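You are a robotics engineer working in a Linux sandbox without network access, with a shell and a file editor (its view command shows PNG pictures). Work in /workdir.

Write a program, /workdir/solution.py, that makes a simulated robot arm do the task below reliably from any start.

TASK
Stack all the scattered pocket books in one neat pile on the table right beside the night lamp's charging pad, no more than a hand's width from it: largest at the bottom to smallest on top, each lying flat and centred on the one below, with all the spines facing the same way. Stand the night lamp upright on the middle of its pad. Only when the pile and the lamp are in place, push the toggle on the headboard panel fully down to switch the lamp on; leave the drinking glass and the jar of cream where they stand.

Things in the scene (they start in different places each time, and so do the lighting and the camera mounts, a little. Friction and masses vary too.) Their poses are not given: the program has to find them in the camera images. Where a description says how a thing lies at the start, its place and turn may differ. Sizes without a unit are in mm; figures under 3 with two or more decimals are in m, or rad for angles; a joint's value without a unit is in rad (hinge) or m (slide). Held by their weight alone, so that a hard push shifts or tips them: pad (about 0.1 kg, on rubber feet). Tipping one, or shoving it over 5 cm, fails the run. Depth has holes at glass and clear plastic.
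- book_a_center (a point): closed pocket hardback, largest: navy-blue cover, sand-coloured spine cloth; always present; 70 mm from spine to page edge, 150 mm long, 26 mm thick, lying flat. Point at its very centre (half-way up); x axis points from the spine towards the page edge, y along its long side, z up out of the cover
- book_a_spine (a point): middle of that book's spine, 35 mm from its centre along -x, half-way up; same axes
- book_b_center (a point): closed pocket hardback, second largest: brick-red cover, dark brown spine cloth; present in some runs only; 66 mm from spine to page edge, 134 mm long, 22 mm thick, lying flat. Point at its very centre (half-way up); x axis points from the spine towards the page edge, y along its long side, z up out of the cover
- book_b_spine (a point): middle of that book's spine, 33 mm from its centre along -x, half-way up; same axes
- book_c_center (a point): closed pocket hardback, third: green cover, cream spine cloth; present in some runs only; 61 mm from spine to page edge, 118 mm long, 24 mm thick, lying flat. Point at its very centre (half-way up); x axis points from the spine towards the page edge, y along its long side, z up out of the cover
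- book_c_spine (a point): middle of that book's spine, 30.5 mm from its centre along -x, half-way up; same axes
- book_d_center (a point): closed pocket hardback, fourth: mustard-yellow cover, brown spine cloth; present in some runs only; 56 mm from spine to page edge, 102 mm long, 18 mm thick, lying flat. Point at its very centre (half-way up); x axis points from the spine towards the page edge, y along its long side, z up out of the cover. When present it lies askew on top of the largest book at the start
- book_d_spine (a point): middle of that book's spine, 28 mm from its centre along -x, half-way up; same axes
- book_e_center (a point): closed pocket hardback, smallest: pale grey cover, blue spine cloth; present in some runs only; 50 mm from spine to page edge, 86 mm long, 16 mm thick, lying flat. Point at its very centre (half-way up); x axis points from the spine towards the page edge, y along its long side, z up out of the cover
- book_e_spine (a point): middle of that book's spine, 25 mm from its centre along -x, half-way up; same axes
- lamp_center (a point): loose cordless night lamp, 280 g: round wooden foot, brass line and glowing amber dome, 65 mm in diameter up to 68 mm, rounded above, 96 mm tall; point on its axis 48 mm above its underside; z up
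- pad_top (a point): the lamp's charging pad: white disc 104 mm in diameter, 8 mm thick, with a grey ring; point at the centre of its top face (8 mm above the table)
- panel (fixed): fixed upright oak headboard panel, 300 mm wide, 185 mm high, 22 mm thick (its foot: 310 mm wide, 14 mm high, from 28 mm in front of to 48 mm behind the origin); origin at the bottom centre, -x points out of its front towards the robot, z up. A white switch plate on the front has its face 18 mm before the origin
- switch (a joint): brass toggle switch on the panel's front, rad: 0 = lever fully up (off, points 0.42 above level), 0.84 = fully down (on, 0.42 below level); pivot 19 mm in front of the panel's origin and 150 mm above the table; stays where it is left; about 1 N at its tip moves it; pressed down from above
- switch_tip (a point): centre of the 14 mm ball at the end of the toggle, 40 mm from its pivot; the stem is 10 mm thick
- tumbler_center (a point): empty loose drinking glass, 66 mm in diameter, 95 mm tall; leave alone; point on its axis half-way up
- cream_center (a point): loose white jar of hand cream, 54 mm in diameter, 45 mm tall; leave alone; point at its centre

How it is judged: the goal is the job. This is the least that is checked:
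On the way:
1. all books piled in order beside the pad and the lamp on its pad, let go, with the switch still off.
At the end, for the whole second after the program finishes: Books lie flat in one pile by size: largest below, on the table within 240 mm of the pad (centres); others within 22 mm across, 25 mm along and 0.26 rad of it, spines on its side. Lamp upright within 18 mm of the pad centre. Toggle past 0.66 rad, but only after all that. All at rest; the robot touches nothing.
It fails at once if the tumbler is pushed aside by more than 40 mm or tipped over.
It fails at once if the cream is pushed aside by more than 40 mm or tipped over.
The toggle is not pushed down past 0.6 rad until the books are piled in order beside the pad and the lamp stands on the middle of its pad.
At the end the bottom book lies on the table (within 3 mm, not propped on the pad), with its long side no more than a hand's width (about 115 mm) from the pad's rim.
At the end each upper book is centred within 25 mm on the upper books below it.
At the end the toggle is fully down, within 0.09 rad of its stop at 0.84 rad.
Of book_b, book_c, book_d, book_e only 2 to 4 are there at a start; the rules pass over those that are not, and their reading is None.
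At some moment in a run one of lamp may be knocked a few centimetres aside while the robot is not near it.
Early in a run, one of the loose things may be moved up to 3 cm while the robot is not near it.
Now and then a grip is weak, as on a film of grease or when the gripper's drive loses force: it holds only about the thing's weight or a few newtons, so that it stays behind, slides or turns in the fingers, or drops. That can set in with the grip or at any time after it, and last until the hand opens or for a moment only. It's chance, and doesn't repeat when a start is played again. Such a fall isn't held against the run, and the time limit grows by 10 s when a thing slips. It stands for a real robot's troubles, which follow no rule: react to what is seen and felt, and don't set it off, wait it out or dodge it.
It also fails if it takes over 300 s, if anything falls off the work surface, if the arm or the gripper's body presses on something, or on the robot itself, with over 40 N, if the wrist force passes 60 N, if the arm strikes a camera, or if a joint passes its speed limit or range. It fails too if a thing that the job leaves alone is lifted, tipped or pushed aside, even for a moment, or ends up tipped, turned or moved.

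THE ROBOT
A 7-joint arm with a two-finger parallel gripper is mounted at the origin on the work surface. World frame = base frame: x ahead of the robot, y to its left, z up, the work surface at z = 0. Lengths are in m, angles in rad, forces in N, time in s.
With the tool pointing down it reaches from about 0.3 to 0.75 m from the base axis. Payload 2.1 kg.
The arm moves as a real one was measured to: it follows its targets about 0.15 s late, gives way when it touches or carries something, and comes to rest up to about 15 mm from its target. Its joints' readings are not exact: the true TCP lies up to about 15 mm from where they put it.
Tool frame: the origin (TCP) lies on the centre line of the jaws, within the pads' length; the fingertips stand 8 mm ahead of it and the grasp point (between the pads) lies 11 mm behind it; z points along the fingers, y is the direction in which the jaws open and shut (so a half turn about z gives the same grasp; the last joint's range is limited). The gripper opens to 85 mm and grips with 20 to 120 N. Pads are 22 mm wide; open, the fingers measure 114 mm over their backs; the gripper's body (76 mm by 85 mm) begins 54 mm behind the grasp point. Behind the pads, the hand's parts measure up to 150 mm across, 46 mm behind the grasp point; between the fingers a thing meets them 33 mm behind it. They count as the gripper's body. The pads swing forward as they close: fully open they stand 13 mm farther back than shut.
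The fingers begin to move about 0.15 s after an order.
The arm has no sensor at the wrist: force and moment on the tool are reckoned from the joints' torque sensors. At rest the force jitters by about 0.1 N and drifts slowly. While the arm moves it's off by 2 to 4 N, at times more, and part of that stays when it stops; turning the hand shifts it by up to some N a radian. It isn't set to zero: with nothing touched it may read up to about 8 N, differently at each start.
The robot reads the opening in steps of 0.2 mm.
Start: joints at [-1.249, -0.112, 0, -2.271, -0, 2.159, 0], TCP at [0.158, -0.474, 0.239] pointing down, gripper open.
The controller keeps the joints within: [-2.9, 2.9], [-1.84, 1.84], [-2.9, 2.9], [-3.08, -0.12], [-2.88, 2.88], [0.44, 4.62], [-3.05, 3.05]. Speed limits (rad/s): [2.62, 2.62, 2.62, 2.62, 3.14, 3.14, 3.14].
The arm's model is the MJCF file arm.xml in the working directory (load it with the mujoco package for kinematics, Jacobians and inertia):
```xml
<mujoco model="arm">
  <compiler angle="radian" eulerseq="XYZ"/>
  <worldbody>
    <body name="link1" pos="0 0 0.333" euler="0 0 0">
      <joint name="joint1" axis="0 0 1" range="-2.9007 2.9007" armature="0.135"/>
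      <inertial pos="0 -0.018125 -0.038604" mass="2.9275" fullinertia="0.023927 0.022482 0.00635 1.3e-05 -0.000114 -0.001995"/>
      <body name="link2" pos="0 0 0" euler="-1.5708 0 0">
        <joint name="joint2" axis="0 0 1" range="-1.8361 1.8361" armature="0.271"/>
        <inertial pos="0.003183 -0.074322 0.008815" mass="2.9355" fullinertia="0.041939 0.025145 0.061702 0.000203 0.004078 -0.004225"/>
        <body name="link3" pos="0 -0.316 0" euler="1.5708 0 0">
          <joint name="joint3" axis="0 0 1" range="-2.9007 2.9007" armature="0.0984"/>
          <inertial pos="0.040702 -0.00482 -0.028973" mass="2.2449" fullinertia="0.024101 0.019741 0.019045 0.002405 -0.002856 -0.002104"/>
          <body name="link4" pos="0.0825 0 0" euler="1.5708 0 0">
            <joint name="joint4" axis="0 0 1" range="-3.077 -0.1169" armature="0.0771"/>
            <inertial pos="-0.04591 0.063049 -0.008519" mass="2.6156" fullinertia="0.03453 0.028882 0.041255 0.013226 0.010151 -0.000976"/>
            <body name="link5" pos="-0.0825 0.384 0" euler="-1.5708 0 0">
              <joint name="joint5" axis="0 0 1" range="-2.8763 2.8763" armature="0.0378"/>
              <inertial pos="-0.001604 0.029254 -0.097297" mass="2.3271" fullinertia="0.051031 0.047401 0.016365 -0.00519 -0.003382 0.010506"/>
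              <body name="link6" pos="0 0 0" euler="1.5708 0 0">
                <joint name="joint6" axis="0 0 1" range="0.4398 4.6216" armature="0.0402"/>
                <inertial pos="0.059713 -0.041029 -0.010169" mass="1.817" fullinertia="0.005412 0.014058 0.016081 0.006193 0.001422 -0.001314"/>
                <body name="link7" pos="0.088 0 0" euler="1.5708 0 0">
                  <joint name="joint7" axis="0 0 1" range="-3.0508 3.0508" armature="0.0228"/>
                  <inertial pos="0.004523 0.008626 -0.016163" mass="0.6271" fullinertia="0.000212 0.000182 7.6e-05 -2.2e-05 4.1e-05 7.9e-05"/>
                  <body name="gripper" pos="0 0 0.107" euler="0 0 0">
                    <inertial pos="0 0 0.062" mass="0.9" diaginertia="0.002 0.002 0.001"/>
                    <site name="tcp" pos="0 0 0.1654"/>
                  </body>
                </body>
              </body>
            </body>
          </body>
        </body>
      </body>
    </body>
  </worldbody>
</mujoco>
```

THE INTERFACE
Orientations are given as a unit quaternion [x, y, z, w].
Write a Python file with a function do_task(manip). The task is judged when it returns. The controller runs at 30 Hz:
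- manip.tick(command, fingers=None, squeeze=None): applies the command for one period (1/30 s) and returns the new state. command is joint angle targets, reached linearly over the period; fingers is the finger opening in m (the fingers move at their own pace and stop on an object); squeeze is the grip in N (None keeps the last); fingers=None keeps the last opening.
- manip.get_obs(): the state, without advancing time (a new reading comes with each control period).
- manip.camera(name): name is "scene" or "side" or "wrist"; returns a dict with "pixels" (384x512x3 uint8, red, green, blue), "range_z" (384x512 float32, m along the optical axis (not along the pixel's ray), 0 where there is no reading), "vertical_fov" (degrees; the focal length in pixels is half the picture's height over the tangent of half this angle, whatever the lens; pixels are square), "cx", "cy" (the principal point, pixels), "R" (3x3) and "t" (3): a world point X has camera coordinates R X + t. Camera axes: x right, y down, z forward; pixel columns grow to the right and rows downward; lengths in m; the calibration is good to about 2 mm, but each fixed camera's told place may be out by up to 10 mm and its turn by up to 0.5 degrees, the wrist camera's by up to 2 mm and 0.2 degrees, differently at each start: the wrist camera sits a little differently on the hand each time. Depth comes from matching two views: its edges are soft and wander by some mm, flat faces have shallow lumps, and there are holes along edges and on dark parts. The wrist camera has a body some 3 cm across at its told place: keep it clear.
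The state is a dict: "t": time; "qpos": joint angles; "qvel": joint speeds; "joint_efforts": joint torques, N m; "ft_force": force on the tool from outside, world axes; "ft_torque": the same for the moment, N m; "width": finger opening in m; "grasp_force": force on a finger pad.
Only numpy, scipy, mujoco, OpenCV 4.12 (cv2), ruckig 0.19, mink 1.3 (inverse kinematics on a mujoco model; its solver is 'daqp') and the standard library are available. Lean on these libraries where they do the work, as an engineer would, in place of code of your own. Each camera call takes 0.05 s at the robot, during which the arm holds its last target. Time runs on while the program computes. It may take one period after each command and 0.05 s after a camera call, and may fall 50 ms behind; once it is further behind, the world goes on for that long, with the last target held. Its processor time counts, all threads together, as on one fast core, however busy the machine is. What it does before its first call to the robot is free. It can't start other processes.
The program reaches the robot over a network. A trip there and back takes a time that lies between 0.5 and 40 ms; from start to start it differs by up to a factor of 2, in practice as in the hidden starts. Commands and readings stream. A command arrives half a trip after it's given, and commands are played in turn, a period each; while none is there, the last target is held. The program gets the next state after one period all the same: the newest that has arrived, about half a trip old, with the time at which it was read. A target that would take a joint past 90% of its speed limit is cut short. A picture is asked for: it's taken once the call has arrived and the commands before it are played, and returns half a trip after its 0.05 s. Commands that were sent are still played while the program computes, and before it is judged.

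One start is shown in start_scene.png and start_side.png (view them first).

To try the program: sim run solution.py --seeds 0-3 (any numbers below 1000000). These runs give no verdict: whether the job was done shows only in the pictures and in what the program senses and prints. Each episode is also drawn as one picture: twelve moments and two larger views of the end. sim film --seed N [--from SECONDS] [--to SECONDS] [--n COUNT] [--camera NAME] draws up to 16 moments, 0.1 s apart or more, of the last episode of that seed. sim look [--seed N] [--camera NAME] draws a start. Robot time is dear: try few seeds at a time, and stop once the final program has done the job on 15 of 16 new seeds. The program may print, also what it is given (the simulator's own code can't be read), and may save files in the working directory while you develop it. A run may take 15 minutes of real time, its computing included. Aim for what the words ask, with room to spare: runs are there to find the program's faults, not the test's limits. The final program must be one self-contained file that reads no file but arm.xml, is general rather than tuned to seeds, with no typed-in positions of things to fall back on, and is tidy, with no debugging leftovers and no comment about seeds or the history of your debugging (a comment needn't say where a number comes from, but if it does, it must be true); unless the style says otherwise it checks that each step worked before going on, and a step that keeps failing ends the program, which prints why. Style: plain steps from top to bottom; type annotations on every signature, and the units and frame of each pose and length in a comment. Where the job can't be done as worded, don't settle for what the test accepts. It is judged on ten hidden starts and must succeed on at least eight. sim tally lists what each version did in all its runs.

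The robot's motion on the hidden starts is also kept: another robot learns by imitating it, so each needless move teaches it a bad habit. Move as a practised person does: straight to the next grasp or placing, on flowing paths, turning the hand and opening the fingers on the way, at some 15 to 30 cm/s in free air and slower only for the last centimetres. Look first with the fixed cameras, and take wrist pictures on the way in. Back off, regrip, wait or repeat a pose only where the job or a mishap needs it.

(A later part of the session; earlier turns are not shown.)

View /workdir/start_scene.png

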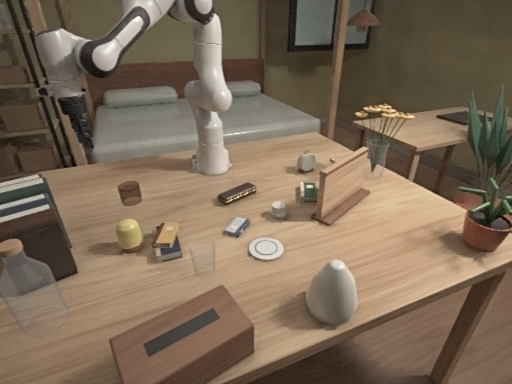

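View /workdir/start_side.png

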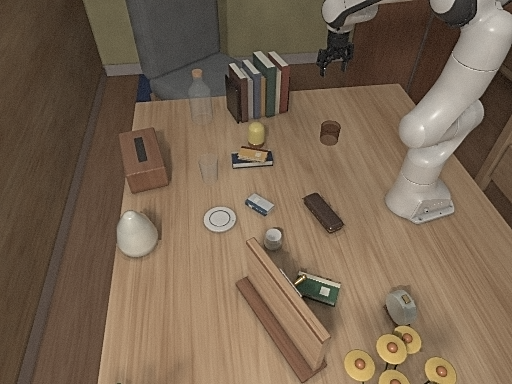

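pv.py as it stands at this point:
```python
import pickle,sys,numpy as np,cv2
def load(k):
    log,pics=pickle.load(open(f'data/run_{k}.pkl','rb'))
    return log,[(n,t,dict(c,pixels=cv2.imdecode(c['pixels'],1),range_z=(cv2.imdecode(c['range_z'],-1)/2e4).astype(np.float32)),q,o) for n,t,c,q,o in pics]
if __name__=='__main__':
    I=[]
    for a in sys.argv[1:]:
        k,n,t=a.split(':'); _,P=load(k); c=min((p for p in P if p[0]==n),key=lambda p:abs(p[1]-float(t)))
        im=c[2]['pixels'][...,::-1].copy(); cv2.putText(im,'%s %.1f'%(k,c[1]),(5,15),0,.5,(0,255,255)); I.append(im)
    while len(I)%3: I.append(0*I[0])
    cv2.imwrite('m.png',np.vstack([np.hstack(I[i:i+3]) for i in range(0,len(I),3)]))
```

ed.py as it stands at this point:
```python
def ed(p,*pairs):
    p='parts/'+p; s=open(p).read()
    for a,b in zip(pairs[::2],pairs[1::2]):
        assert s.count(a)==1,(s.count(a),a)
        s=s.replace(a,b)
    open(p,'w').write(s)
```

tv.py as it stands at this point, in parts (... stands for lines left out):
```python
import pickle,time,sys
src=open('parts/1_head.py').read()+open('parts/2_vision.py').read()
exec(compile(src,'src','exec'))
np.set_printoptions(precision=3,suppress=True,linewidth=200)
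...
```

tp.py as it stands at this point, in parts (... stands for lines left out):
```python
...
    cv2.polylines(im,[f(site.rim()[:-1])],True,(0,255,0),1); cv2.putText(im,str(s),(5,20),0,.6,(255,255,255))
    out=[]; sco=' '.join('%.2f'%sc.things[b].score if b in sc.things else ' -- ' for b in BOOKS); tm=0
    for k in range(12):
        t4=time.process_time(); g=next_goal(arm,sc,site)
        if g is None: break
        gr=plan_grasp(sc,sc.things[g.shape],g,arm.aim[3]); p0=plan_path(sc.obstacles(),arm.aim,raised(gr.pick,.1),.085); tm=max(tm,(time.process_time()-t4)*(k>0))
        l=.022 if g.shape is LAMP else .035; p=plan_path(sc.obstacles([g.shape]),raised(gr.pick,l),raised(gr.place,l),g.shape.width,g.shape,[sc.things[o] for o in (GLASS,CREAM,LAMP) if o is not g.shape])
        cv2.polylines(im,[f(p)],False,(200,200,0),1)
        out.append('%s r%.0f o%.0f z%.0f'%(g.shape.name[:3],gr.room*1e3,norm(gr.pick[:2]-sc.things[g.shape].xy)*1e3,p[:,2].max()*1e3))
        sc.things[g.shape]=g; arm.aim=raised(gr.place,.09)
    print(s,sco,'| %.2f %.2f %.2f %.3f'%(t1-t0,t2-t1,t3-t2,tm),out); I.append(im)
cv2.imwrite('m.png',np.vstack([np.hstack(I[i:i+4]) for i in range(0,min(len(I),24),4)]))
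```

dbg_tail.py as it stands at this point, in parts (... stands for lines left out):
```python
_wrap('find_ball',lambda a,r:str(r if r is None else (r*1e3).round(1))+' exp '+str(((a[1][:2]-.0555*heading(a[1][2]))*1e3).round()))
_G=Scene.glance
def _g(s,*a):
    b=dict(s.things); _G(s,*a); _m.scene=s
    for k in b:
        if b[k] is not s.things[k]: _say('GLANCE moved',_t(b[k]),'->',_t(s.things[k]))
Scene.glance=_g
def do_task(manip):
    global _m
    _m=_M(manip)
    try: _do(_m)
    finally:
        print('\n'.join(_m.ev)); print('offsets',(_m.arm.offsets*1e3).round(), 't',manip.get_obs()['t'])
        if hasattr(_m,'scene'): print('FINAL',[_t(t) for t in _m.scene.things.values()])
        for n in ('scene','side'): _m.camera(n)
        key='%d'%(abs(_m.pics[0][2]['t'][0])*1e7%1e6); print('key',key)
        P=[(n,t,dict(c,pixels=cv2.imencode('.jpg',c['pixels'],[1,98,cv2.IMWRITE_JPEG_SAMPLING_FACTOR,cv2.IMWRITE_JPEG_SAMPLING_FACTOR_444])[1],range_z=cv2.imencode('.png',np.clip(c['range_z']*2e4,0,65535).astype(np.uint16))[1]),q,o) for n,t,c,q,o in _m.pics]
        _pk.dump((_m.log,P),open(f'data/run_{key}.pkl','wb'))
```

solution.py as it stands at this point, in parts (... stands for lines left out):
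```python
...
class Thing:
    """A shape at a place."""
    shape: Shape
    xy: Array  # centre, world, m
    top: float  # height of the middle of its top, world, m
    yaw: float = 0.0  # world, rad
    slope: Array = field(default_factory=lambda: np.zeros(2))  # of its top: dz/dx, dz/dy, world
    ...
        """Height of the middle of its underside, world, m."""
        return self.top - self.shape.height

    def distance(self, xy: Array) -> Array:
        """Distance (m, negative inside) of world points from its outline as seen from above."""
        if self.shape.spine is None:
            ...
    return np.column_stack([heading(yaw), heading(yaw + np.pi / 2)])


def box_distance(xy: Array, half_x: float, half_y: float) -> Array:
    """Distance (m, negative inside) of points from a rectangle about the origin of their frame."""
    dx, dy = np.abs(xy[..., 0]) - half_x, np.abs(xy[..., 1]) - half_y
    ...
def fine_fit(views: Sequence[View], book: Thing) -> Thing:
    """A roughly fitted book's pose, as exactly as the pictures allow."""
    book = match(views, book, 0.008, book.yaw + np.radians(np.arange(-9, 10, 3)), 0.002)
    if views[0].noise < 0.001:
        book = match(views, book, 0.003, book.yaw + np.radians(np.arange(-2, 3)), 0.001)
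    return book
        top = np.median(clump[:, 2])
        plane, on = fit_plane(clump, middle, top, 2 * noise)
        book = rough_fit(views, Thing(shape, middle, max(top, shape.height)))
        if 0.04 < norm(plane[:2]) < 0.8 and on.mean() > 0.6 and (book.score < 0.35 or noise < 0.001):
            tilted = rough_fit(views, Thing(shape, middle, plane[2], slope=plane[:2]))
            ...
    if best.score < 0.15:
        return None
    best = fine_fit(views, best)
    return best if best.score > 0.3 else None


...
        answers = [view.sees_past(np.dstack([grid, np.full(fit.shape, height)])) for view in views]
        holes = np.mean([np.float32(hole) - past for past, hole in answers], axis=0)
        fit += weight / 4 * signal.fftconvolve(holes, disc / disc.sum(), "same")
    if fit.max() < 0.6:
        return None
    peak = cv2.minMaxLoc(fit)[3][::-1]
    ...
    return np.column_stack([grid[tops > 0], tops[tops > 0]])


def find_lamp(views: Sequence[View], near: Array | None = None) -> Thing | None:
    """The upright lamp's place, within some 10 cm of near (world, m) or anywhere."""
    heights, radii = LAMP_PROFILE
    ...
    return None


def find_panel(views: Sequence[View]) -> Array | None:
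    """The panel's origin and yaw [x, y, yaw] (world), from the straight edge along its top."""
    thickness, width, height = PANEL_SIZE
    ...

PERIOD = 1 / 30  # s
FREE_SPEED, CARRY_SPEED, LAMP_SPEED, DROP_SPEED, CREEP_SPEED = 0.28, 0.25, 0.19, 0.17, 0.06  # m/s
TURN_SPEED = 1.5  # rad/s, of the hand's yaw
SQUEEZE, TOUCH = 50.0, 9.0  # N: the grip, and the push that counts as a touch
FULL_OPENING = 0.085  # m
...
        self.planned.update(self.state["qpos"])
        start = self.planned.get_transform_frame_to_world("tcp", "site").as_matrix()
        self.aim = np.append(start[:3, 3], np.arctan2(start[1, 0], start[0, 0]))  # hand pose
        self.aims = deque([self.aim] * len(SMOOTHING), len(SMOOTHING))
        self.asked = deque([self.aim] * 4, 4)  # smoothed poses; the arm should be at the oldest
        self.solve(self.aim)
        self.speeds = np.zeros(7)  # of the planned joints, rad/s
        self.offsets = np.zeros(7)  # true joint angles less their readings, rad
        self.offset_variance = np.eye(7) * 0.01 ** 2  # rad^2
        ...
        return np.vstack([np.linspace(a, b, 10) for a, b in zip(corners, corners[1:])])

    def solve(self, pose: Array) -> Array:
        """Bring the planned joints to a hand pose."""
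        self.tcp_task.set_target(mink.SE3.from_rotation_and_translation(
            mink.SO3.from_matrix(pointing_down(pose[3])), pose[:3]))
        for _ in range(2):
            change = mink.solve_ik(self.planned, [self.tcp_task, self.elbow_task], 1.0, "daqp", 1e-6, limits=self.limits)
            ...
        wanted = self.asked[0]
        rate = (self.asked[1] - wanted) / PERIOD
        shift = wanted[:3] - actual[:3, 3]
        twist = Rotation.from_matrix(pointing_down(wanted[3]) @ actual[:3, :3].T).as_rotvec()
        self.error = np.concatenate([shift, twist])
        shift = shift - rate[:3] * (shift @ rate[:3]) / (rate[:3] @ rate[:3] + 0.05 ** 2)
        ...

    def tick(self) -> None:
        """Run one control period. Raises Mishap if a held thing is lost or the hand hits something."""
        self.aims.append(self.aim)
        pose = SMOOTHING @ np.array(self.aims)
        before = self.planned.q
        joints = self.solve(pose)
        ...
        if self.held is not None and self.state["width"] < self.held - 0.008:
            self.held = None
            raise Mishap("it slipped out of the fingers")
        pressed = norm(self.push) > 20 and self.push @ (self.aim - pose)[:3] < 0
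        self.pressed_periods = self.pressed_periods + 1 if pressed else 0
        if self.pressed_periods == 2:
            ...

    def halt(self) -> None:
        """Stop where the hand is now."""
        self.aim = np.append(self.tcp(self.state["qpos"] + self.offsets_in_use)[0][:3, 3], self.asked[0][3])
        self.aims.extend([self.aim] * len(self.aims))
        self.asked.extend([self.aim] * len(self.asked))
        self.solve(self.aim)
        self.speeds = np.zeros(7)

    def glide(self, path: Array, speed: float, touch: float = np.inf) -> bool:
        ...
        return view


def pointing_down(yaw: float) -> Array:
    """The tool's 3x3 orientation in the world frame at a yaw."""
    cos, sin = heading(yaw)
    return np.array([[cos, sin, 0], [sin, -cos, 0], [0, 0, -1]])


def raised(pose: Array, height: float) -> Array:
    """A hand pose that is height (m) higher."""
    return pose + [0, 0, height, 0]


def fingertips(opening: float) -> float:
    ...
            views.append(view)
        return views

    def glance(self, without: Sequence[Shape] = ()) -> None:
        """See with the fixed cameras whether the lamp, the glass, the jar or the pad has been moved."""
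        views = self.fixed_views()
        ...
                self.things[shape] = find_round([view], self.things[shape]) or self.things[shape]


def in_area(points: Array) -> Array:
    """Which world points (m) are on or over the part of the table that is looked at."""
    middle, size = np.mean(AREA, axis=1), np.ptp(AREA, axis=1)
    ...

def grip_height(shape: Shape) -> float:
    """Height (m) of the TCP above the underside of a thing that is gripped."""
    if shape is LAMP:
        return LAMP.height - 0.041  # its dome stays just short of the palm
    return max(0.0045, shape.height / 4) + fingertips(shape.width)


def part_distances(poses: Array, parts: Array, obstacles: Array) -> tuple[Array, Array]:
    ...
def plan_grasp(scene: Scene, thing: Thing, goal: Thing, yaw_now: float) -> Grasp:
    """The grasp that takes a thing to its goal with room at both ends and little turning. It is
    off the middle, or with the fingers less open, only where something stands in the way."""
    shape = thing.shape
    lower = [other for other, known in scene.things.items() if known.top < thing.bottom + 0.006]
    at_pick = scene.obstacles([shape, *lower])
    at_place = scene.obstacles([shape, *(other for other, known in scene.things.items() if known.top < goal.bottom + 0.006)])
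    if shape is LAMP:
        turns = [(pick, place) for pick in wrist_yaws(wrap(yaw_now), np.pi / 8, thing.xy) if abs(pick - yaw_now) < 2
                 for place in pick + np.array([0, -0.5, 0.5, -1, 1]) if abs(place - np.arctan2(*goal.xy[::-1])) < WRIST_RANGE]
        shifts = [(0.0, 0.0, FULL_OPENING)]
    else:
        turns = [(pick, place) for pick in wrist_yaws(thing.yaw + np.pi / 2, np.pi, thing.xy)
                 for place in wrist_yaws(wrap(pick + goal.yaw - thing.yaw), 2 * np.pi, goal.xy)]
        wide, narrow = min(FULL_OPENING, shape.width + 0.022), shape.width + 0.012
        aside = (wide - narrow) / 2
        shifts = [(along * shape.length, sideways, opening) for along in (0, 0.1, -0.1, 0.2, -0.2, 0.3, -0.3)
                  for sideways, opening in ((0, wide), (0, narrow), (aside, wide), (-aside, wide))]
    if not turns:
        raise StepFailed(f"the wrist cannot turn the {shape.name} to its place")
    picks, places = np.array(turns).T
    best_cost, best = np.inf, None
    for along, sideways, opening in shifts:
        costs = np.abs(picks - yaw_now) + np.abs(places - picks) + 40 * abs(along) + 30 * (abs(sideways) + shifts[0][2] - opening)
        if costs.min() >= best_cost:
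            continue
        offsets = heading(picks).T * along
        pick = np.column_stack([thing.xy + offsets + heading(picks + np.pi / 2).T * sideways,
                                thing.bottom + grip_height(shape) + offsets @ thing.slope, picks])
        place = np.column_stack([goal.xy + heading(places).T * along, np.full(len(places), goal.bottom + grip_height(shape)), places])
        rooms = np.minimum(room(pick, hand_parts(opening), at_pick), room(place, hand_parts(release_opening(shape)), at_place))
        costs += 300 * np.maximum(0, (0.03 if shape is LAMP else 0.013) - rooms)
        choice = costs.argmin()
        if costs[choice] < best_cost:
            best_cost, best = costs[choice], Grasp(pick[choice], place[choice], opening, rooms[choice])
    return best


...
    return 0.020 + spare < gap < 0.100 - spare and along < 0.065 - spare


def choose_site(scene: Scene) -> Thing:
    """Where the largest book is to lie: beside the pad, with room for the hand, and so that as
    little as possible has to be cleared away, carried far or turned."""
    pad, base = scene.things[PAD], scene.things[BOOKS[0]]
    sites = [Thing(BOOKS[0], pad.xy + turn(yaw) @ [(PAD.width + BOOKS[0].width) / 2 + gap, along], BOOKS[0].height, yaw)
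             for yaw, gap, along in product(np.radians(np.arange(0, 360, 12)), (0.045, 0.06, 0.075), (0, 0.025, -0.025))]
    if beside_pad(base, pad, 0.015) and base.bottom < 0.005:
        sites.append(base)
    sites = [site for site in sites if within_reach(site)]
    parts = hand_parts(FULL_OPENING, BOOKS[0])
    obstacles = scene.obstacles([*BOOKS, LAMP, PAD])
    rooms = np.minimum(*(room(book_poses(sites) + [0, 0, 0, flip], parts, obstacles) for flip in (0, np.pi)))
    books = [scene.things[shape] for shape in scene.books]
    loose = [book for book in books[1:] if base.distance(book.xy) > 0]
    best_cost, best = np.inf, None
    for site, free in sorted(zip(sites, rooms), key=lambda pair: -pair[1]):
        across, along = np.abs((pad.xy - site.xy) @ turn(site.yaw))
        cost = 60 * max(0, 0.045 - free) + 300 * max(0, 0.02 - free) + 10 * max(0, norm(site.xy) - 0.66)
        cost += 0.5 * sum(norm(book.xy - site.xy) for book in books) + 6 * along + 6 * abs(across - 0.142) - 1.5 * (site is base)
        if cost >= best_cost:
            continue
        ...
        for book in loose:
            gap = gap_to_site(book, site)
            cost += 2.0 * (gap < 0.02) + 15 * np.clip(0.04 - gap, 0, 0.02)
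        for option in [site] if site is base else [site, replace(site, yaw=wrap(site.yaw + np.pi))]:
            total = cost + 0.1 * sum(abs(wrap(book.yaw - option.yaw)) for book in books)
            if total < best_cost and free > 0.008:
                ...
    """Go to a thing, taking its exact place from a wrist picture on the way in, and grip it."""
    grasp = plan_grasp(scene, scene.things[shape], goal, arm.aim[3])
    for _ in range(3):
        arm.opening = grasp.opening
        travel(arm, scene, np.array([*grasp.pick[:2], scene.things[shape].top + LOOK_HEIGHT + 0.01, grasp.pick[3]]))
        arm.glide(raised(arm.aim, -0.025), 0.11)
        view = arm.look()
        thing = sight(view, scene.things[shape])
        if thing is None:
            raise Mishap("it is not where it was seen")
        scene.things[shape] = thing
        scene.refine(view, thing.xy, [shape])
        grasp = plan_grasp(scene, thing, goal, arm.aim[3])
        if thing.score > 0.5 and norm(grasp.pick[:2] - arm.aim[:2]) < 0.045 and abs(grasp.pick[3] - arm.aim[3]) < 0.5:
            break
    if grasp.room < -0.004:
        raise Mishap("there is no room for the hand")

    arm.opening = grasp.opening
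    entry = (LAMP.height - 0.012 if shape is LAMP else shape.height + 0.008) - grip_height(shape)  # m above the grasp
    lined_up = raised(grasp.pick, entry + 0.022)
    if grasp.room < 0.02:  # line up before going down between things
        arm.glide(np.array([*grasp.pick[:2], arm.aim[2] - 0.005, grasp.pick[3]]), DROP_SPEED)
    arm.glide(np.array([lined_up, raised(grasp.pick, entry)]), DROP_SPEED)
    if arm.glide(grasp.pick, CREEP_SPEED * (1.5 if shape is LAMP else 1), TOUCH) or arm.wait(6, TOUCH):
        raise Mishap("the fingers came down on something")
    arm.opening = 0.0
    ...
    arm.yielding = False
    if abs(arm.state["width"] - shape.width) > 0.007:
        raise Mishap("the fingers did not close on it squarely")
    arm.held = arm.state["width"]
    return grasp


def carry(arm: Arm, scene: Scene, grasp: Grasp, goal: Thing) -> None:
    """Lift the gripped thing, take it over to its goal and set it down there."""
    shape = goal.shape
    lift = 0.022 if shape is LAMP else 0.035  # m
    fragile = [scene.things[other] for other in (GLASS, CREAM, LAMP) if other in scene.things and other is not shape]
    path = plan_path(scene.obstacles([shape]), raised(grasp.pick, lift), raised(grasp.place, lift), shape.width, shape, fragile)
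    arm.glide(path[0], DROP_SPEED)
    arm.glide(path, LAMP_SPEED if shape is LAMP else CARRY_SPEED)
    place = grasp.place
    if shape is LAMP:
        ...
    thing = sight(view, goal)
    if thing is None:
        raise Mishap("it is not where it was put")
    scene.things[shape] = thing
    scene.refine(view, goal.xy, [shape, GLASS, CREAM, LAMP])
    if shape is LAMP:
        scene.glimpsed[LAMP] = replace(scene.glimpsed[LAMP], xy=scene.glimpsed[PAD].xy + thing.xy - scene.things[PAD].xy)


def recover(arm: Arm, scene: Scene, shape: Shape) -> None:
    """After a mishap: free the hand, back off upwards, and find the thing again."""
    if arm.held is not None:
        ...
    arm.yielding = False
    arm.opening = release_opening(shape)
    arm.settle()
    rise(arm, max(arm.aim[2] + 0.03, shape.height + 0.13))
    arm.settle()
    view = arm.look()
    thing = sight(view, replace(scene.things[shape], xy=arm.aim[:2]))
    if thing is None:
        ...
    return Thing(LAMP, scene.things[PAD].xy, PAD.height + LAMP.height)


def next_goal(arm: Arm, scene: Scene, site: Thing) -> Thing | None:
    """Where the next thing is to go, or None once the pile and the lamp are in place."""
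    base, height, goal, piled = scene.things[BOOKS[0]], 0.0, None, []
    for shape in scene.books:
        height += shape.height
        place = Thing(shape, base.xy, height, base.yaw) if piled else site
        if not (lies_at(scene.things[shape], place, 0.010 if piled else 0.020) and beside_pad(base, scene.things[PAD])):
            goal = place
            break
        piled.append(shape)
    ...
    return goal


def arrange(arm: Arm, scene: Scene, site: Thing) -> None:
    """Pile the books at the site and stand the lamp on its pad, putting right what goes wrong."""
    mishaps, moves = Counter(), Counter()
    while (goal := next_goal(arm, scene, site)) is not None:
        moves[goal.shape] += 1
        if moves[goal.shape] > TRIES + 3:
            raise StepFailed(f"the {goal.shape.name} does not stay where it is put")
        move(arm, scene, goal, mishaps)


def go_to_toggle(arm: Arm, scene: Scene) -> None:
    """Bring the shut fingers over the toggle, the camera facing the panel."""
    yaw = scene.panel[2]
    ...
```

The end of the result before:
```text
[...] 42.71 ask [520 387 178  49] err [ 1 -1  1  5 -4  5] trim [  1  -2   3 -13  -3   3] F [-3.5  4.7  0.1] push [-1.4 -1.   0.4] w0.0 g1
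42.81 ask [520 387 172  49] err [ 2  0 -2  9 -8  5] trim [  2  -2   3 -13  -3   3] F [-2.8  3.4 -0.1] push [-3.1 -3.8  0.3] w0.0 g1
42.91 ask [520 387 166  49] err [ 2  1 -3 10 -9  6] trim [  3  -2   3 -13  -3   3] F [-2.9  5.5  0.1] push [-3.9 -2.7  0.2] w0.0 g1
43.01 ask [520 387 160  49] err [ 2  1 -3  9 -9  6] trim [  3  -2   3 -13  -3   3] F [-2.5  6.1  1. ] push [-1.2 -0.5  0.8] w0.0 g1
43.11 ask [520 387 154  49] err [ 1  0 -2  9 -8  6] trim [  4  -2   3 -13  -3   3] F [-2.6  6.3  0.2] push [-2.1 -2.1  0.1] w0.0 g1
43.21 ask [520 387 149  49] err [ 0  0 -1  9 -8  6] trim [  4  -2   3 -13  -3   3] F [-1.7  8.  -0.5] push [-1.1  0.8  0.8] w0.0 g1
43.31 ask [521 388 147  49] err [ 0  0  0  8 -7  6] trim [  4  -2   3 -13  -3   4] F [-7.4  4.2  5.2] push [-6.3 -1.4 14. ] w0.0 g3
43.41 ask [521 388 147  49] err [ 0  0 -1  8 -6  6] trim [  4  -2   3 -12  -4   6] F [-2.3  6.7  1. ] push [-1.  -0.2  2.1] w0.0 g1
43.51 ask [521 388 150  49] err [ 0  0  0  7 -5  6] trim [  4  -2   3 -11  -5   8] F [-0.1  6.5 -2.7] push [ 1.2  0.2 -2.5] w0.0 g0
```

View /workdir/pics/part_0_1.png

```bash
cd /workdir; python -c "
import pv,cv2,numpy as np
_,P=pv.load('38370'); I=[]
for p in [P[-7],P[-6],P[-2],P[-1]]:
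    print(p[0],p[1]); im=p[2]['pixels'][...,::-1]; I.append(cv2.resize(im[170:330,130:370] if p[0]=='scene' else im[110:270,100:340],None,fx=3,fy=3,interpolation=cv2.INTER_CUBIC))
cv2.imwrite('m.png',np.vstack([np.hstack(I[:2]),np.hstack(I[2:])]))"
```

View /workdir/m.png

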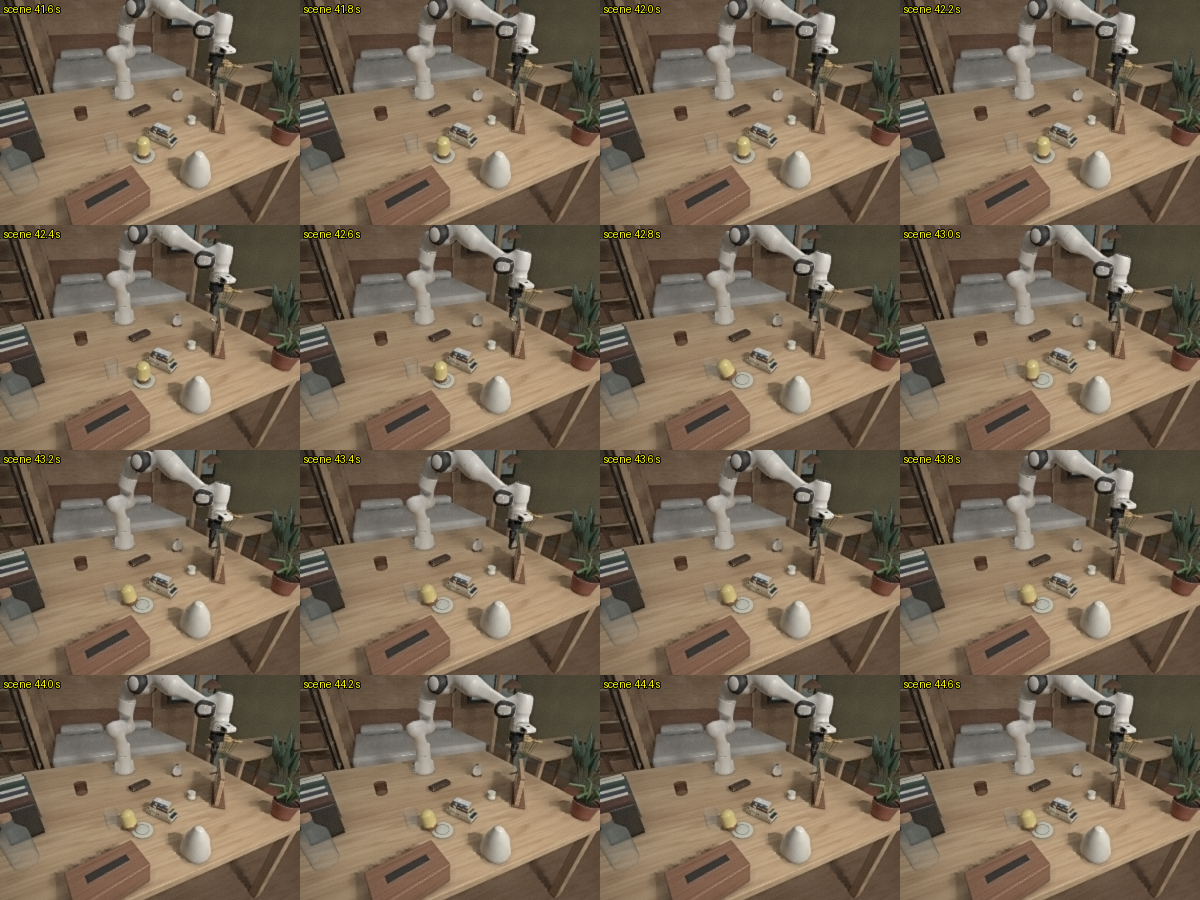

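```text
wrist 39.5167
scene 41.825
scene 44.0333
side 44.1083
```

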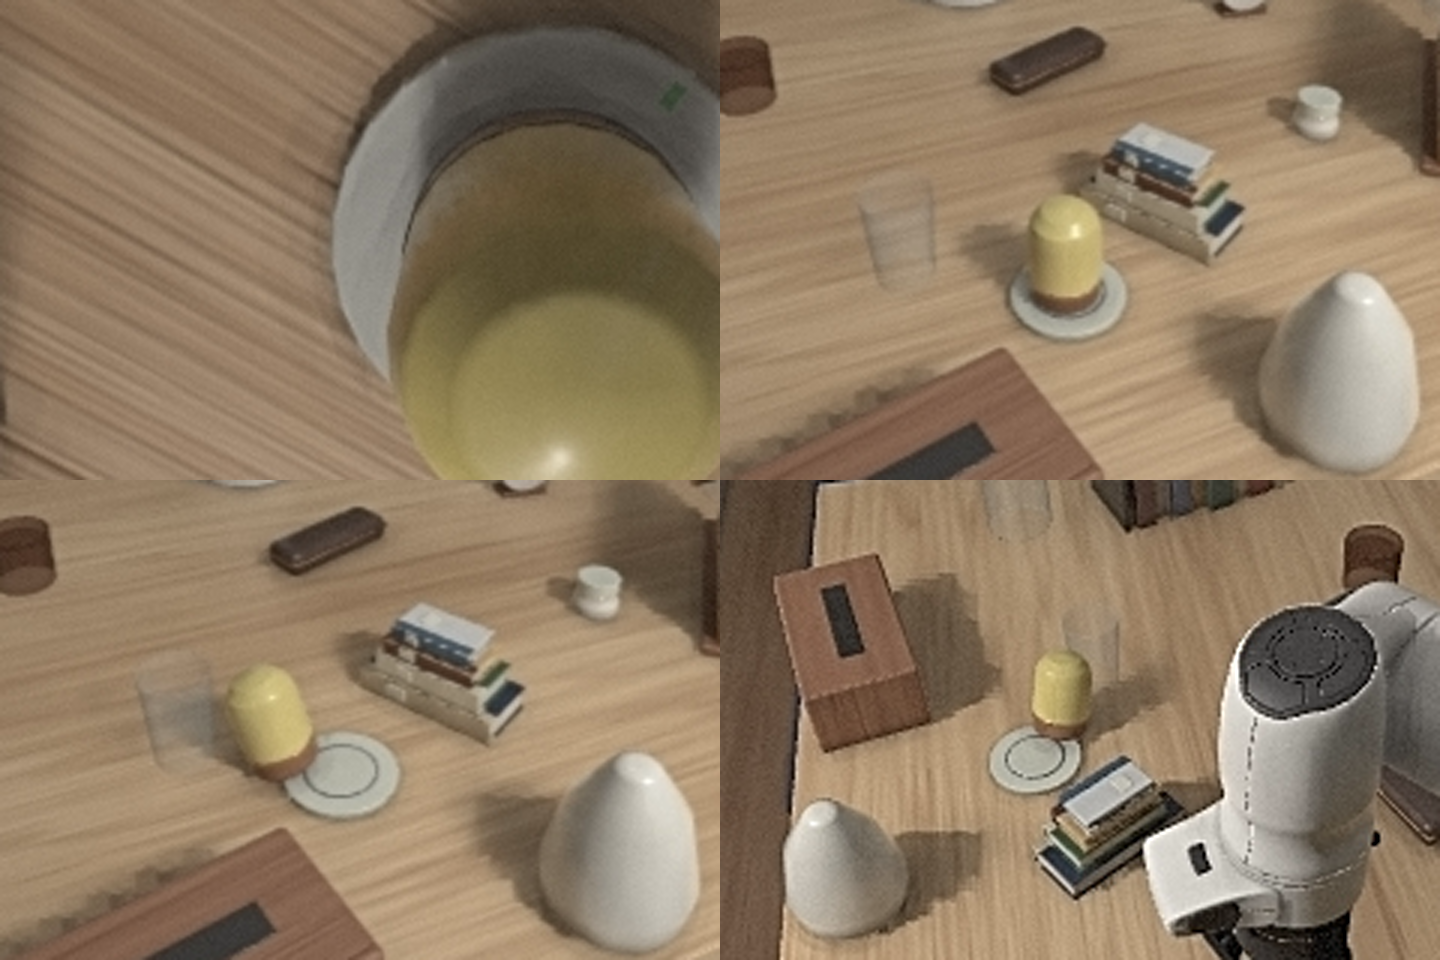

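```bash
cd /workdir; export OPENBLAS_NUM_THREADS=1; python - <<'E'
from ed import ed
ed('1_head.py',"xy: Array  # centre, world, m\n    top: float  # height of the middle of its top, world, m","xy: Array  # the middle of its top, world, m\n    top: float  # the height of that point, world, m",
'''    def distance(self''','''    @property
    def lean(self) -> Array:
        """Level rotation vector (x, y; world, rad) that takes it from upright to how it rests."""
        steepness = norm(self.slope)
        return np.array([self.slope[1], -self.slope[0]]) * np.arctan(steepness) / max(steepness, 1e-9)

    def distance(self''',
'''def box_distance(''','''def leaning(lean: Array) -> Array:
    """3x3 rotation for a level rotation vector (x, y; rad)."""
    return Rotation.from_rotvec([*lean, 0]).as_matrix()


def box_distance(''')
s=open('parts/2_vision.py').read()
a=s.index("def find_lamp("); b=s.index("def find_panel(")
s=s[:a]+'''def fit_lamp(points: Array, start: Array, noise: float) -> tuple[Array, Array]:
    """Fit the lamp's surface to world points. start and the first result are its summit (world, m),
    followed by the slope of its top if it may lean; the second result is each point's misfit (m)."""
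    heights, radii = LAMP_PROFILE
    outline = KDTree(np.column_stack([np.interp(np.linspace(0, 5, 300), range(6), values) for values in (radii, heights)]))

    def misfit(pose: Array) -> Array:
        """Distances (m) of the points from the surface."""
        axis = np.append(-pose[3:] if len(pose) > 3 else [0, 0], 1.0)
        offsets = points - pose[:3]
        along = offsets @ axis / norm(axis)
        return outline.query(np.column_stack([np.sqrt(np.abs(norm(offsets) ** 2 - along ** 2)), LAMP.height + along]))[0]

    fit = optimize.least_squares(misfit, start, loss="soft_l1", f_scale=2 * noise, xtol=2e-4, max_nfev=12,
                                 x_scale=[0.01, 0.01, 0.01, 0.2, 0.2][:len(start)])
    return fit.x, fit.fun


def find_lamp(views: Sequence[View], near: Array | None = None) -> Thing | None:
    """The standing lamp's pose, within some 10 cm of near (world, m) or anywhere."""
    noise = views[0].noise
    points, areas = coloured_points(views, LAMP, 0.048, 0.19, near, 0.14)
    for clump in clumps(points, areas, 0.055, 3):
        clump = clump[::1 + len(clump) // 200]
        summit = clump[clump[:, 2] >= np.quantile(clump[:, 2], 0.9)].mean(axis=0)
        pose, misfit = fit_lamp(clump, summit + [0, 0, 0.003], noise)
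        slope = np.zeros(2)
        if noise == WRIST_NOISE and np.median(misfit) > 0.7 * noise:
            leant, leant_misfit = fit_lamp(clump, np.append(pose, slope), noise)
            if 0.08 < norm(leant[3:]) < 0.5 and np.median(leant_misfit) < 0.7 * np.median(misfit):
                pose, slope, misfit = leant[:3], leant[3:], leant_misfit
        score = np.mean(misfit < 0.003 + noise)
        if score > 0.5 and pose[2] > LAMP.height - 0.015:
            return Thing(LAMP, pose[:2], pose[2], slope=slope, score=score)
    return None


'''+s[b:]
s=s.replace("noise < 0.001","noise == WRIST_NOISE").replace("best.score > 0.3 else","best.score > 0.33 else").replace("fit.max() < 0.6","fit.max() < 0.45")
open('parts/2_vision.py','w').write(s)

ed('3_arm.py',
"TURN_SPEED = 1.5  # rad/s, of the hand's yaw","TURN_SPEED, LEAN_SPEED = 1.5, 0.8  # rad/s, of the hand's yaw and of its lean",
'''        self.aims = deque([self.aim] * len(SMOOTHING), len(SMOOTHING))
        self.asked = deque([self.aim] * 4, 4)  # smoothed poses; the arm should be at the oldest
        self.solve(self.aim)
''','''        self.lean = np.zeros(2)  # wanted lean of the hand, as for Thing.lean
        pose = np.append(self.aim, self.lean)
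        self.aims = deque([pose] * len(SMOOTHING), len(SMOOTHING))  # the last hand poses with their leans
        self.asked = deque([pose] * 4, 4)  # the same, smoothed; the arm should be at the oldest
        self.solve(pose)
''',
'"""Bring the planned joints to a hand pose."""','"""Bring the planned joints to a hand pose with its lean."""',
"pointing_down(pose[3])","orientation(pose)","pointing_down(wanted[3])","orientation(wanted)",
'''        self.aims.append(self.aim)
''','''        to_go = self.lean - self.aims[-1][4:]
        self.aims.append(np.append(self.aim, self.lean - to_go * max(0.0, 1 - LEAN_SPEED * PERIOD / (norm(to_go) + 1e-9))))
''',"self.push @ (self.aim - pose)[:3] < 0","self.push @ (self.aim[:3] - pose[:3]) < 0",
'''        self.aim = np.append(self.tcp(self.state["qpos"] + self.offsets_in_use)[0][:3, 3], self.asked[0][3])
        self.aims.extend([self.aim] * len(self.aims))
        self.asked.extend([self.aim] * len(self.asked))
        self.solve(self.aim)
''','''        pose = np.append(self.tcp(self.state["qpos"] + self.offsets_in_use)[0][:3, 3], self.asked[0][3:])
        self.aim = pose[:4]
        self.aims.extend([pose] * len(self.aims))
        self.asked.extend([pose] * len(self.asked))
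        self.solve(pose)
''',
'''def pointing_down(yaw: float) -> Array:
    """The tool's 3x3 orientation in the world frame at a yaw."""
    cos, sin = heading(yaw)
    return np.array([[cos, sin, 0], [sin, -cos, 0], [0, 0, -1]])


def raised(pose: Array, height: float) -> Array:
    """A hand pose that is height (m) higher."""
    return pose + [0, 0, height, 0]
''','''def orientation(pose: Array) -> Array:
    """The tool's 3x3 orientation in the world frame for a hand pose with its lean."""
    cos, sin = heading(pose[3])
    return leaning(pose[4:]) @ [[cos, sin, 0], [sin, -cos, 0], [0, 0, -1]]


def raised(pose: Array, height: float, lean: Sequence[float] = (0.0, 0.0)) -> Array:
    """A hand pose that is height (m) farther back along the fingers of a hand with this lean."""
    return pose + np.append(height * leaning(lean)[:, 2], 0)
''')

s=open('parts/4_world.py').read()
a=s.index("    def glance("); b=s.index("def in_area(")
s=s[:a]+'''    def seen_close(self, shape: Shape) -> bool:
        """Whether more is known of a thing's place than the fixed cameras tell."""
        return self.things[shape] is not self.glimpsed[shape]

    def glance(self, without: Sequence[Shape] = ()) -> set[Shape]:
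        """See with the fixed cameras whether the lamp, the glass, the jar or the pad has been moved.
        Returns those that were in sight."""
        views, in_sight = self.fixed_views(), set()
        for shape in (LAMP, GLASS, CREAM, PAD):
            if shape in self.things and shape not in without:
                seen = find_round(views, self.things[shape])
                if seen is not None and seen.score > 0.7 * self.glimpsed[shape].score:
                    in_sight.add(shape)
                    if norm(seen.xy - self.glimpsed[shape].xy) > 0.010:
                        self.things[shape] = self.glimpsed[shape] = seen
        return in_sight

    def refine(self, view: View, around: Array, without: Sequence[Shape] = ()) -> None:
        """Take from a wrist picture the places of the round things around a world point (m), unless
        an earlier one showed them much better, and forget clutter where it shows none."""
        self.clutter = self.clutter[~view.sees_past(self.clutter[None] - [0, 0, 0.012])[0][0]]
        for shape in (LAMP, GLASS, CREAM, PAD):
            if shape in self.things and shape not in without and self.things[shape].distance(around) < 0.12:
                seen = find_round([view], self.things[shape])
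                if seen is not None and not (self.seen_close(shape) and seen.score < 0.7 * self.things[shape].score):
                    self.things[shape] = seen


'''+s[b:]
a=s.index("    shape = thing.shape\n    lower ="); b=s.index("    if not turns:")
s=s[:a]+'''    shape = thing.shape
    # Plan as if the thing lay level, with its surroundings turned about the middle of its top.
    pivot, tilt = np.append(thing.xy, thing.top), leaning(thing.lean)
    obstacles = scene.obstacles([shape])
    at_pick = (obstacles - pivot) @ tilt + pivot
    at_pick, at_place = at_pick[at_pick[:, 2] > thing.bottom + 0.006], obstacles[obstacles[:, 2] > goal.bottom + 0.006]
    if shape is LAMP:
        turns = list(product(*(wrist_yaws(wrap(yaw_now), np.pi / 8, xy) for xy in (thing.xy, goal.xy))))
        shifts, higher = [(0.0, 0.0, FULL_OPENING)], 0.0
    else:
        turns = [(pick, place) for pick in wrist_yaws(thing.yaw + np.pi / 2, np.pi, thing.xy)
                 for place in wrist_yaws(wrap(pick + goal.yaw - thing.yaw), 2 * np.pi, goal.xy)]
        wide, narrow = min(FULL_OPENING, shape.width + 0.022), shape.width + 0.012
        aside = (wide - narrow) / 2
        shifts = [(along * shape.length, sideways, opening) for along in (0, 0.1, -0.1, 0.2, -0.2, 0.3, -0.3)
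                  for sideways, opening in ((0, wide), (0, narrow), (aside, wide), (-aside, wide))]
        higher = min(0.012 * abs(thing.slope @ heading(thing.yaw)), shape.height / 4)  # keeps the lower finger off the table
    grip = grip_height(shape) + higher
'''+s[b:]
open('parts/4_world.py','w').write(s)
ed('4_world.py','''        offsets = heading(picks).T * along
        pick = np.column_stack([thing.xy + offsets + heading(picks + np.pi / 2).T * sideways,
                                thing.bottom + grip_height(shape) + offsets @ thing.slope, picks])
        place = np.column_stack([goal.xy + heading(places).T * along, np.full(len(places), goal.bottom + grip_height(shape)), places])
''','''        pick = np.column_stack([thing.xy + heading(picks).T * along + heading(picks + np.pi / 2).T * sideways,
                                np.full(len(turns), thing.bottom + grip), picks])
        place = np.column_stack([goal.xy + heading(places).T * along, np.full(len(turns), goal.bottom + grip), places])
''','''            best_cost, best = costs[choice], Grasp(pick[choice], place[choice], opening, rooms[choice])
''','''            pose = np.append(tilt @ (pick[choice, :3] - pivot) + pivot, picks[choice])
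            best_cost, best = costs[choice], Grasp(pose, place[choice], opening, rooms[choice])
''',
'''    if beside_pad(base, pad, 0.015) and base.bottom < 0.005:
        sites.append(base)
''',''," - 1.5 * (site is base)","","[site] if site is base else [site, replace(site, yaw=wrap(site.yaw + np.pi))]","(site, replace(site, yaw=wrap(site.yaw + np.pi)))",
'''    parts = hand_parts(FULL_OPENING, BOOKS[0])
    obstacles = scene.obstacles([*BOOKS, LAMP, PAD])
    rooms = np.minimum(*(room(book_poses(sites) + [0, 0, 0, flip], parts, obstacles) for flip in (0, np.pi)))
''','',"zip(sites, rooms)","zip(sites, site_rooms(scene, sites))",
'''def choose_site(''','''def site_rooms(scene: Scene, sites: Sequence[Thing]) -> Array:
    """For each site, the distance (m) of the largest book and the hand from what cannot be cleared away."""
    parts, obstacles = hand_parts(FULL_OPENING, BOOKS[0]), scene.obstacles([*BOOKS, LAMP, PAD])
    return np.minimum(*(room(book_poses(sites) + [0, 0, 0, flip], parts, obstacles) for flip in (0, np.pi)))


def choose_site(''')

s=open('parts/5_task.py').read()
a=s.index("def go_to_toggle(")
s=s[:a]+'''def all_in_place(arm: Arm, scene: Scene, site: Thing) -> bool:
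    """Whether the pile is done and the fixed cameras show the lamp on its pad right now."""
    for _ in range(TRIES):
        if LAMP in scene.glance():
            return next_goal(scene, site) is None
        arm.wait(10)  # a lamp that has just been knocked rocks for a moment
    raise StepFailed("the lamp is not to be seen standing")


def switch_on(arm: Arm, scene: Scene, site: Thing) -> bool:
    """Push the toggle down to its stop with the shut fingertips, and see that it is there. Returns
    False, with the toggle left alone, if the lamp is off its pad at the last moment."""
    yaw = scene.panel[2]
    down = PIVOT[1] - LEVER * np.sin(LEVER_SWING)  # height of the ball's centre at the stop, m
    above = BALL_RADIUS + fingertips(0.0)  # of the TCP over the ball's centre when they touch, m
    hover = np.array([*(scene.panel[:2] - heading(yaw) * (PIVOT[0] + LEVER - 0.008)), PIVOT[1] + LOOK_HEIGHT, yaw])
    arm.opening = 0.0
    travel(arm, scene, hover)
    for _ in range(TRIES):
        arm.settle()
        ball = find_ball(arm.look(1), scene.panel)
        if ball is None:  # the fingers may hide it
            arm.glide(arm.aim + [*(0.012 * heading(yaw)), 0.01, 0], DROP_SPEED)
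            continue
        if ball[2] < down + 0.002:
            return True
        touch = np.array([*(ball[:2] - 0.004 * heading(yaw)), ball[2] + above, yaw])
        arm.glide(np.array([raised(touch, 0.025), raised(touch, 0.004)]), DROP_SPEED)
        arm.wait(6)
        if not all_in_place(arm, scene, site):
            rise(arm, hover[2])
            return False
        arm.yielding = True
        if not arm.glide(np.array([*touch[:2], down + above - 0.007, yaw]), CREEP_SPEED, TOUCH):
            arm.settle(TOUCH)
        arm.yielding = False
        rise(arm, hover[2] - 0.02)
    raise StepFailed("the toggle could not be seen down at its stop")


def do_task(manip: Any) -> None:
    """Do the whole job, or print why it had to be given up."""
    arm = Arm(manip)
    try:
        scene = Scene(manip, arm)
        site = choose_site(scene)
        arm.look()  # a first measure of the joints' offsets
        switched_on = False
        for _ in range(TRIES):
            site = arrange(arm, scene, site)
            switched_on = switched_on or switch_on(arm, scene, site)
            if switched_on and all_in_place(arm, scene, site):
                print("done: the books are piled, the lamp is on its pad and the toggle is down")
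                return
        raise StepFailed("the lamp does not stay on its pad")
    except (StepFailed, Mishap) as failure:
        print(f"giving up: {failure}")
'''
open('parts/5_task.py','w').write(s)
ed('5_task.py',"def next_goal(arm: Arm, scene","def next_goal(scene","next_goal(arm, scene, site)) is not None:\n","next_goal(scene, site)) is not None:\n",
'''        if not (lies_at(scene.things[shape], place, 0.010 if piled else 0.020) and beside_pad(base, scene.things[PAD])):
''','''        there = scene.seen_close(shape) and lies_at(scene.things[shape], place, 0.010 if piled else 0.020)
        if not (there and beside_pad(base, scene.things[PAD])):
''',
'''def arrange(arm: Arm, scene: Scene, site: Thing) -> None:
    """Pile the books at the site and stand the lamp on its pad, putting right what goes wrong."""
''','''def site_holds(scene: Scene, site: Thing) -> bool:
    """Whether the site is still a good one; the pad, the glass or the jar may have been moved."""
    base, pad = scene.things[BOOKS[0]], scene.things[PAD]
    if lies_at(base, site, 0.020):
        return beside_pad(base, pad)
    return beside_pad(site, pad, 0.005) and site_rooms(scene, [site])[0] > 0.008


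def arrange(arm: Arm, scene: Scene, site: Thing) -> Thing:
    """Pile the books and stand the lamp on its pad, putting right what goes wrong. Returns the
    site, which is chosen anew if the given one no longer holds."""
''',"        move(arm, scene, goal, mishaps)\n",'''        move(arm, scene, goal, mishaps)
        site = site if site_holds(scene, site) else choose_site(scene)
    return site
''',
'''    arm.opening = grasp.opening
    entry =''','''    arm.opening, arm.lean = grasp.opening, thing.lean
    entry =''',
'''    lined_up = raised(grasp.pick, entry + 0.022)
    if grasp.room < 0.02:  # line up before going down between things
        arm.glide(np.array([*grasp.pick[:2], arm.aim[2] - 0.005, grasp.pick[3]]), DROP_SPEED)
    arm.glide(np.array([lined_up, raised(grasp.pick, entry)]), DROP_SPEED)
''','''    if grasp.room < 0.02 or thing.slope.any():  # line up before going down between things or aslant
        arm.glide(raised(grasp.pick, arm.aim[2] - 0.005 - grasp.pick[2], arm.lean), DROP_SPEED)
        arm.wait(round(norm(arm.lean) / LEAN_SPEED / PERIOD))
    arm.glide(np.array([raised(grasp.pick, height, arm.lean) for height in (entry + 0.022, entry)]), DROP_SPEED)
''',
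'''    arm.held = arm.state["width"]
''','''    round_things = np.vstack([scene.things[other].rim() for other in (GLASS, CREAM, LAMP) if other in scene.things])
    if shape is not LAMP and room(grasp.place[None], hand_parts(shape.width, shape), round_things)[0] < 0:
        raise Mishap("something has been moved to where it was to go")
    arm.held = arm.state["width"]
''',
'''    lift = 0.022 if shape is LAMP else 0.035  # m
''','''    lift = 0.022 if shape is LAMP else 0.035  # m
    start = raised(grasp.pick, lift + norm(arm.lean) * shape.width / 2)
''',"raised(grasp.pick, lift), raised(grasp.place","start, raised(grasp.place",
'''    arm.glide(path, LAMP_SPEED''','''    leant, arm.lean = norm(arm.lean), np.zeros(2)
    arm.wait(round(leant / LEAN_SPEED / PERIOD))
    arm.glide(path, LAMP_SPEED''',
'''    if shape is LAMP:
        arm.wait(4)
        scene.things[PAD] = find_round([arm.look()], scene.things[PAD]) or scene.things[PAD]
        place =''','''    if shape is LAMP:
        if not scene.seen_close(PAD):
            scene.refine(arm.look(), goal.xy, [LAMP, GLASS, CREAM])
        place =''',
'''    rise(arm, max(arm.aim[2] + 0.03, shape.height + 0.13))
''','''    rise(arm, max(arm.aim[2] + 0.03, shape.height + 0.13))
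    arm.lean = np.zeros(2)
''',
'''    scene.things[shape] = thing
    scene.refine(view, thing.xy, [shape])


def move''','''    scene.things[shape] = thing
    scene.refine(view, thing.xy, [shape])
    for book in (scene.things[other] for other in scene.books if other is not shape):  # it may have hit one
        if book.distance(thing.xy) < 0.10 and (seen := fine_fit([view], rough_fit([view], book))).score > 0.5:
            scene.things[book.shape] = seen


def move''')
s=open('tp.py').read().replace("next_goal(arm,sc","next_goal(sc").replace("sc.things[g.shape]=g;","sc.things[g.shape]=replace(g);"); open('tp.py','w').write(s)
s=open('dbg_tail.py').read().replace("_G(s,*a); _m.scene=s","r=_G(s,*a); _m.scene=s").replace("_t(s.things[k]))\nScene.glance","_t(s.things[k]))\n    return r\nScene.glance")
s=s.replace("        for n in ('scene','side'): _m.camera(n)\n","""        if hasattr(_m,'scene'):
            S=_m.scene; V=S.fixed_views(); F=list(S.cameras.values()); o=[]
            for k in (GLASS,CREAM,PAD):
                t=find_round(V,S.things[k]); o.append((k.name[:5],None if t is None else ((t.xy-_first[k].xy)*1e3).round().tolist()))
            t=find_lamp(V); print('END moved',o,'lamp-pad',t and ((t.xy-S.glimpsed[PAD].xy)*1e3).round())
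""").replace("def do_task(manip):","_first={}\n_SI=Scene.__init__\ndef _si(s,*a): _SI(s,*a); _first.update(s.things); _m.scene=s\nScene.__init__=_si\ndef do_task(manip):").replace("print('FINAL',[_t(t) for t in _m.scene.things.values()])","pass")
open('dbg_tail.py','w').write(s)
E
cat parts/*.py > solution.py; python tp.py 0 36 | cut -d'|' -f2 | grep -E "r-|r[0-9] |lam r[0-9]* o0 z1[3-9]"
python - <<'E'
import pv,numpy as np,time
import solution as S
from solution import *
F=S.fit_lamp
def f(p,s,n): r=F(p,s,n); print('   ',(r[0]*1e3).round(),'med %.2f'%(np.median(r[1])*1e3)); return r
S.fit_lamp=f
for k,ts in (('866993',(7.1,10.3,11,17.2,35.9)),('669085',(33.1,33.7,39.4)),('38370',(33.4,39.5))):
    _,P=pv.load(k)
    for t in ts:
        c=min((p for p in P if p[0]=='wrist'),key=lambda p:abs(p[1]-t))[2]; v=View(c,WRIST_NOISE,3); pl=v.find_table(v.eye[:2]); v.move(leaning([-pl[1],pl[0]]),np.r_[v.eye[:2],pl[2]],np.array([0,0,-pl[2]]))
        print(k,t); L=find_lamp([v])
        v.move(leaning([.25,0]),np.r_[L.xy,0],np.zeros(3)); t0=time.process_time(); L=find_lamp([v],L.xy); print('    tilted ->',L.lean,time.process_time()-t0)
E
```

```text
 0.63 0.05 0.05 0.028 ['yel r50 o0 z68', 'nav r15 o0 z51', 'gre r47 o0 z82', 'yel r56 o0 z93', 'gre r-1 o5 z113', 'lam r38 o0 z85']
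 0.81 0.09 0.07 0.052 ['lam r24 o0 z99', 'yel r45 o0 z70', 'nav r38 o0 z50', 'red r39 o0 z80', 'yel r42 o0 z92', 'gre r6 o5 z110']
 1.09 0.20 0.07 0.058 ['yel r40 o0 z68', 'nav r23 o0 z66', 'red r60 o0 z79', 'gre r6 o5 z91', 'yel r60 o0 z115', 'gre r52 o0 z134', 'lam r43 o0 z85']
 0.97 0.12 0.07 0.057 ['yel r15 o5 z70', 'nav r2 o45 z56', 'lam r60 o0 z95', 'red r40 o0 z77', 'yel r43 o0 z91']
 1.01 0.09 0.08 0.020 ['yel r55 o0 z67', 'nav r18 o0 z52', 'gre r23 o0 z82', 'yel r60 o0 z93', 'gre r25 o0 z112', 'lam r52 o0 z168']
 1.04 0.10 0.04 0.022 ['yel r45 o0 z67', 'nav r18 o0 z60', 'red r46 o0 z80', 'gre r43 o0 z97', 'yel r35 o0 z115', 'gre r9 o26 z134', 'lam r44 o0 z85']
 0.46 0.05 0.03 0.012 ['yel r59 o0 z67', 'nav r28 o0 z44', 'red r58 o0 z72', 'gre r15 o5 z97', 'yel r50 o0 z115', 'gre r60 o0 z134', 'lam r47 o0 z168']
866993 7.1
    [ 532. -457.   97.] med 0.40
    [ 532. -473.   95.] med 0.53
    [ 534. -477.   95.  -44.  133.] med 0.46
    tilted -> [ 0. -0.] 0.02506793000000007
866993 10.3
    [ 528. -458.   97.] med 0.49
    [ 528. -474.   95.] med 0.61
    [ 528. -478.   95.    9.  141.] med 0.57
    tilted -> [ 0. -0.] 0.025282231000000044
866993 11
    [ 528. -457.   97.] med 0.50
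    [ 528. -457.   97.   -2.  -10.] med 0.47
    [ 528. -473.   95.] med 0.54
    [ 529. -477.   95.  -28.  125.] med 0.45
    tilted -> [ 0. -0.] 0.026622484999999863
866993 17.2
    [714.   4. 106.] med 0.39
    [714. -14. 103.] med 0.49
    tilted -> [ 0. -0.] 0.009336196000000019
866993 35.9
    [637. 112.  72.] med 3.80
    [637. 112.  72.  -2. -21.] med 3.76
    [714.   6.  89.] med 0.84
    [711.   9.  93.  94. -87.] med 0.65
    [638.  99.  97.] med 3.85
    [639.  92.  96. -35. 236.] med 3.56
    [712.  -7.  83.] med 1.47
    [711.  -5.  87.  98. -72.] med 0.90
    tilted -> [-0.07137382 -0.09747484] 0.05394239899999986
669085 33.1
    [ 540. -328.   97.] med 0.46
    [ 540. -344.   95.] med 0.51
    [ 540. -347.   95.    6.  109.] med 0.47
    tilted -> [ 0. -0.] 0.03210907900000004
669085 33.7
    [ 540. -328.   97.] med 0.43
    [ 540. -344.   95.] med 0.50
    [ 538. -347.   95.   37.   91.] med 0.47
    tilted -> [ 0. -0.] 0.023743064999999897
669085 39.4
    [ 711. -125.  105.] med 0.40
    [ 710. -143.  103.] med 0.47
    tilted -> [ 0. -0.] 0.007258063000000092
38370 33.4
    [ 570. -422.   97.] med 0.40
    [ 571. -438.   95.] med 0.56
    [ 571. -441.   95.   -5.  106.] med 0.50
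    tilted -> [ 0. -0.] 0.02920796800000014
38370 39.5
    [ 694. -115.  105.] med 0.40
    [ 694. -133.  103.] med 0.56
    [ 693. -136.  103.   37.  116.] med 0.50
    tilted -> [ 0. -0.] 0.031053994000000085
```

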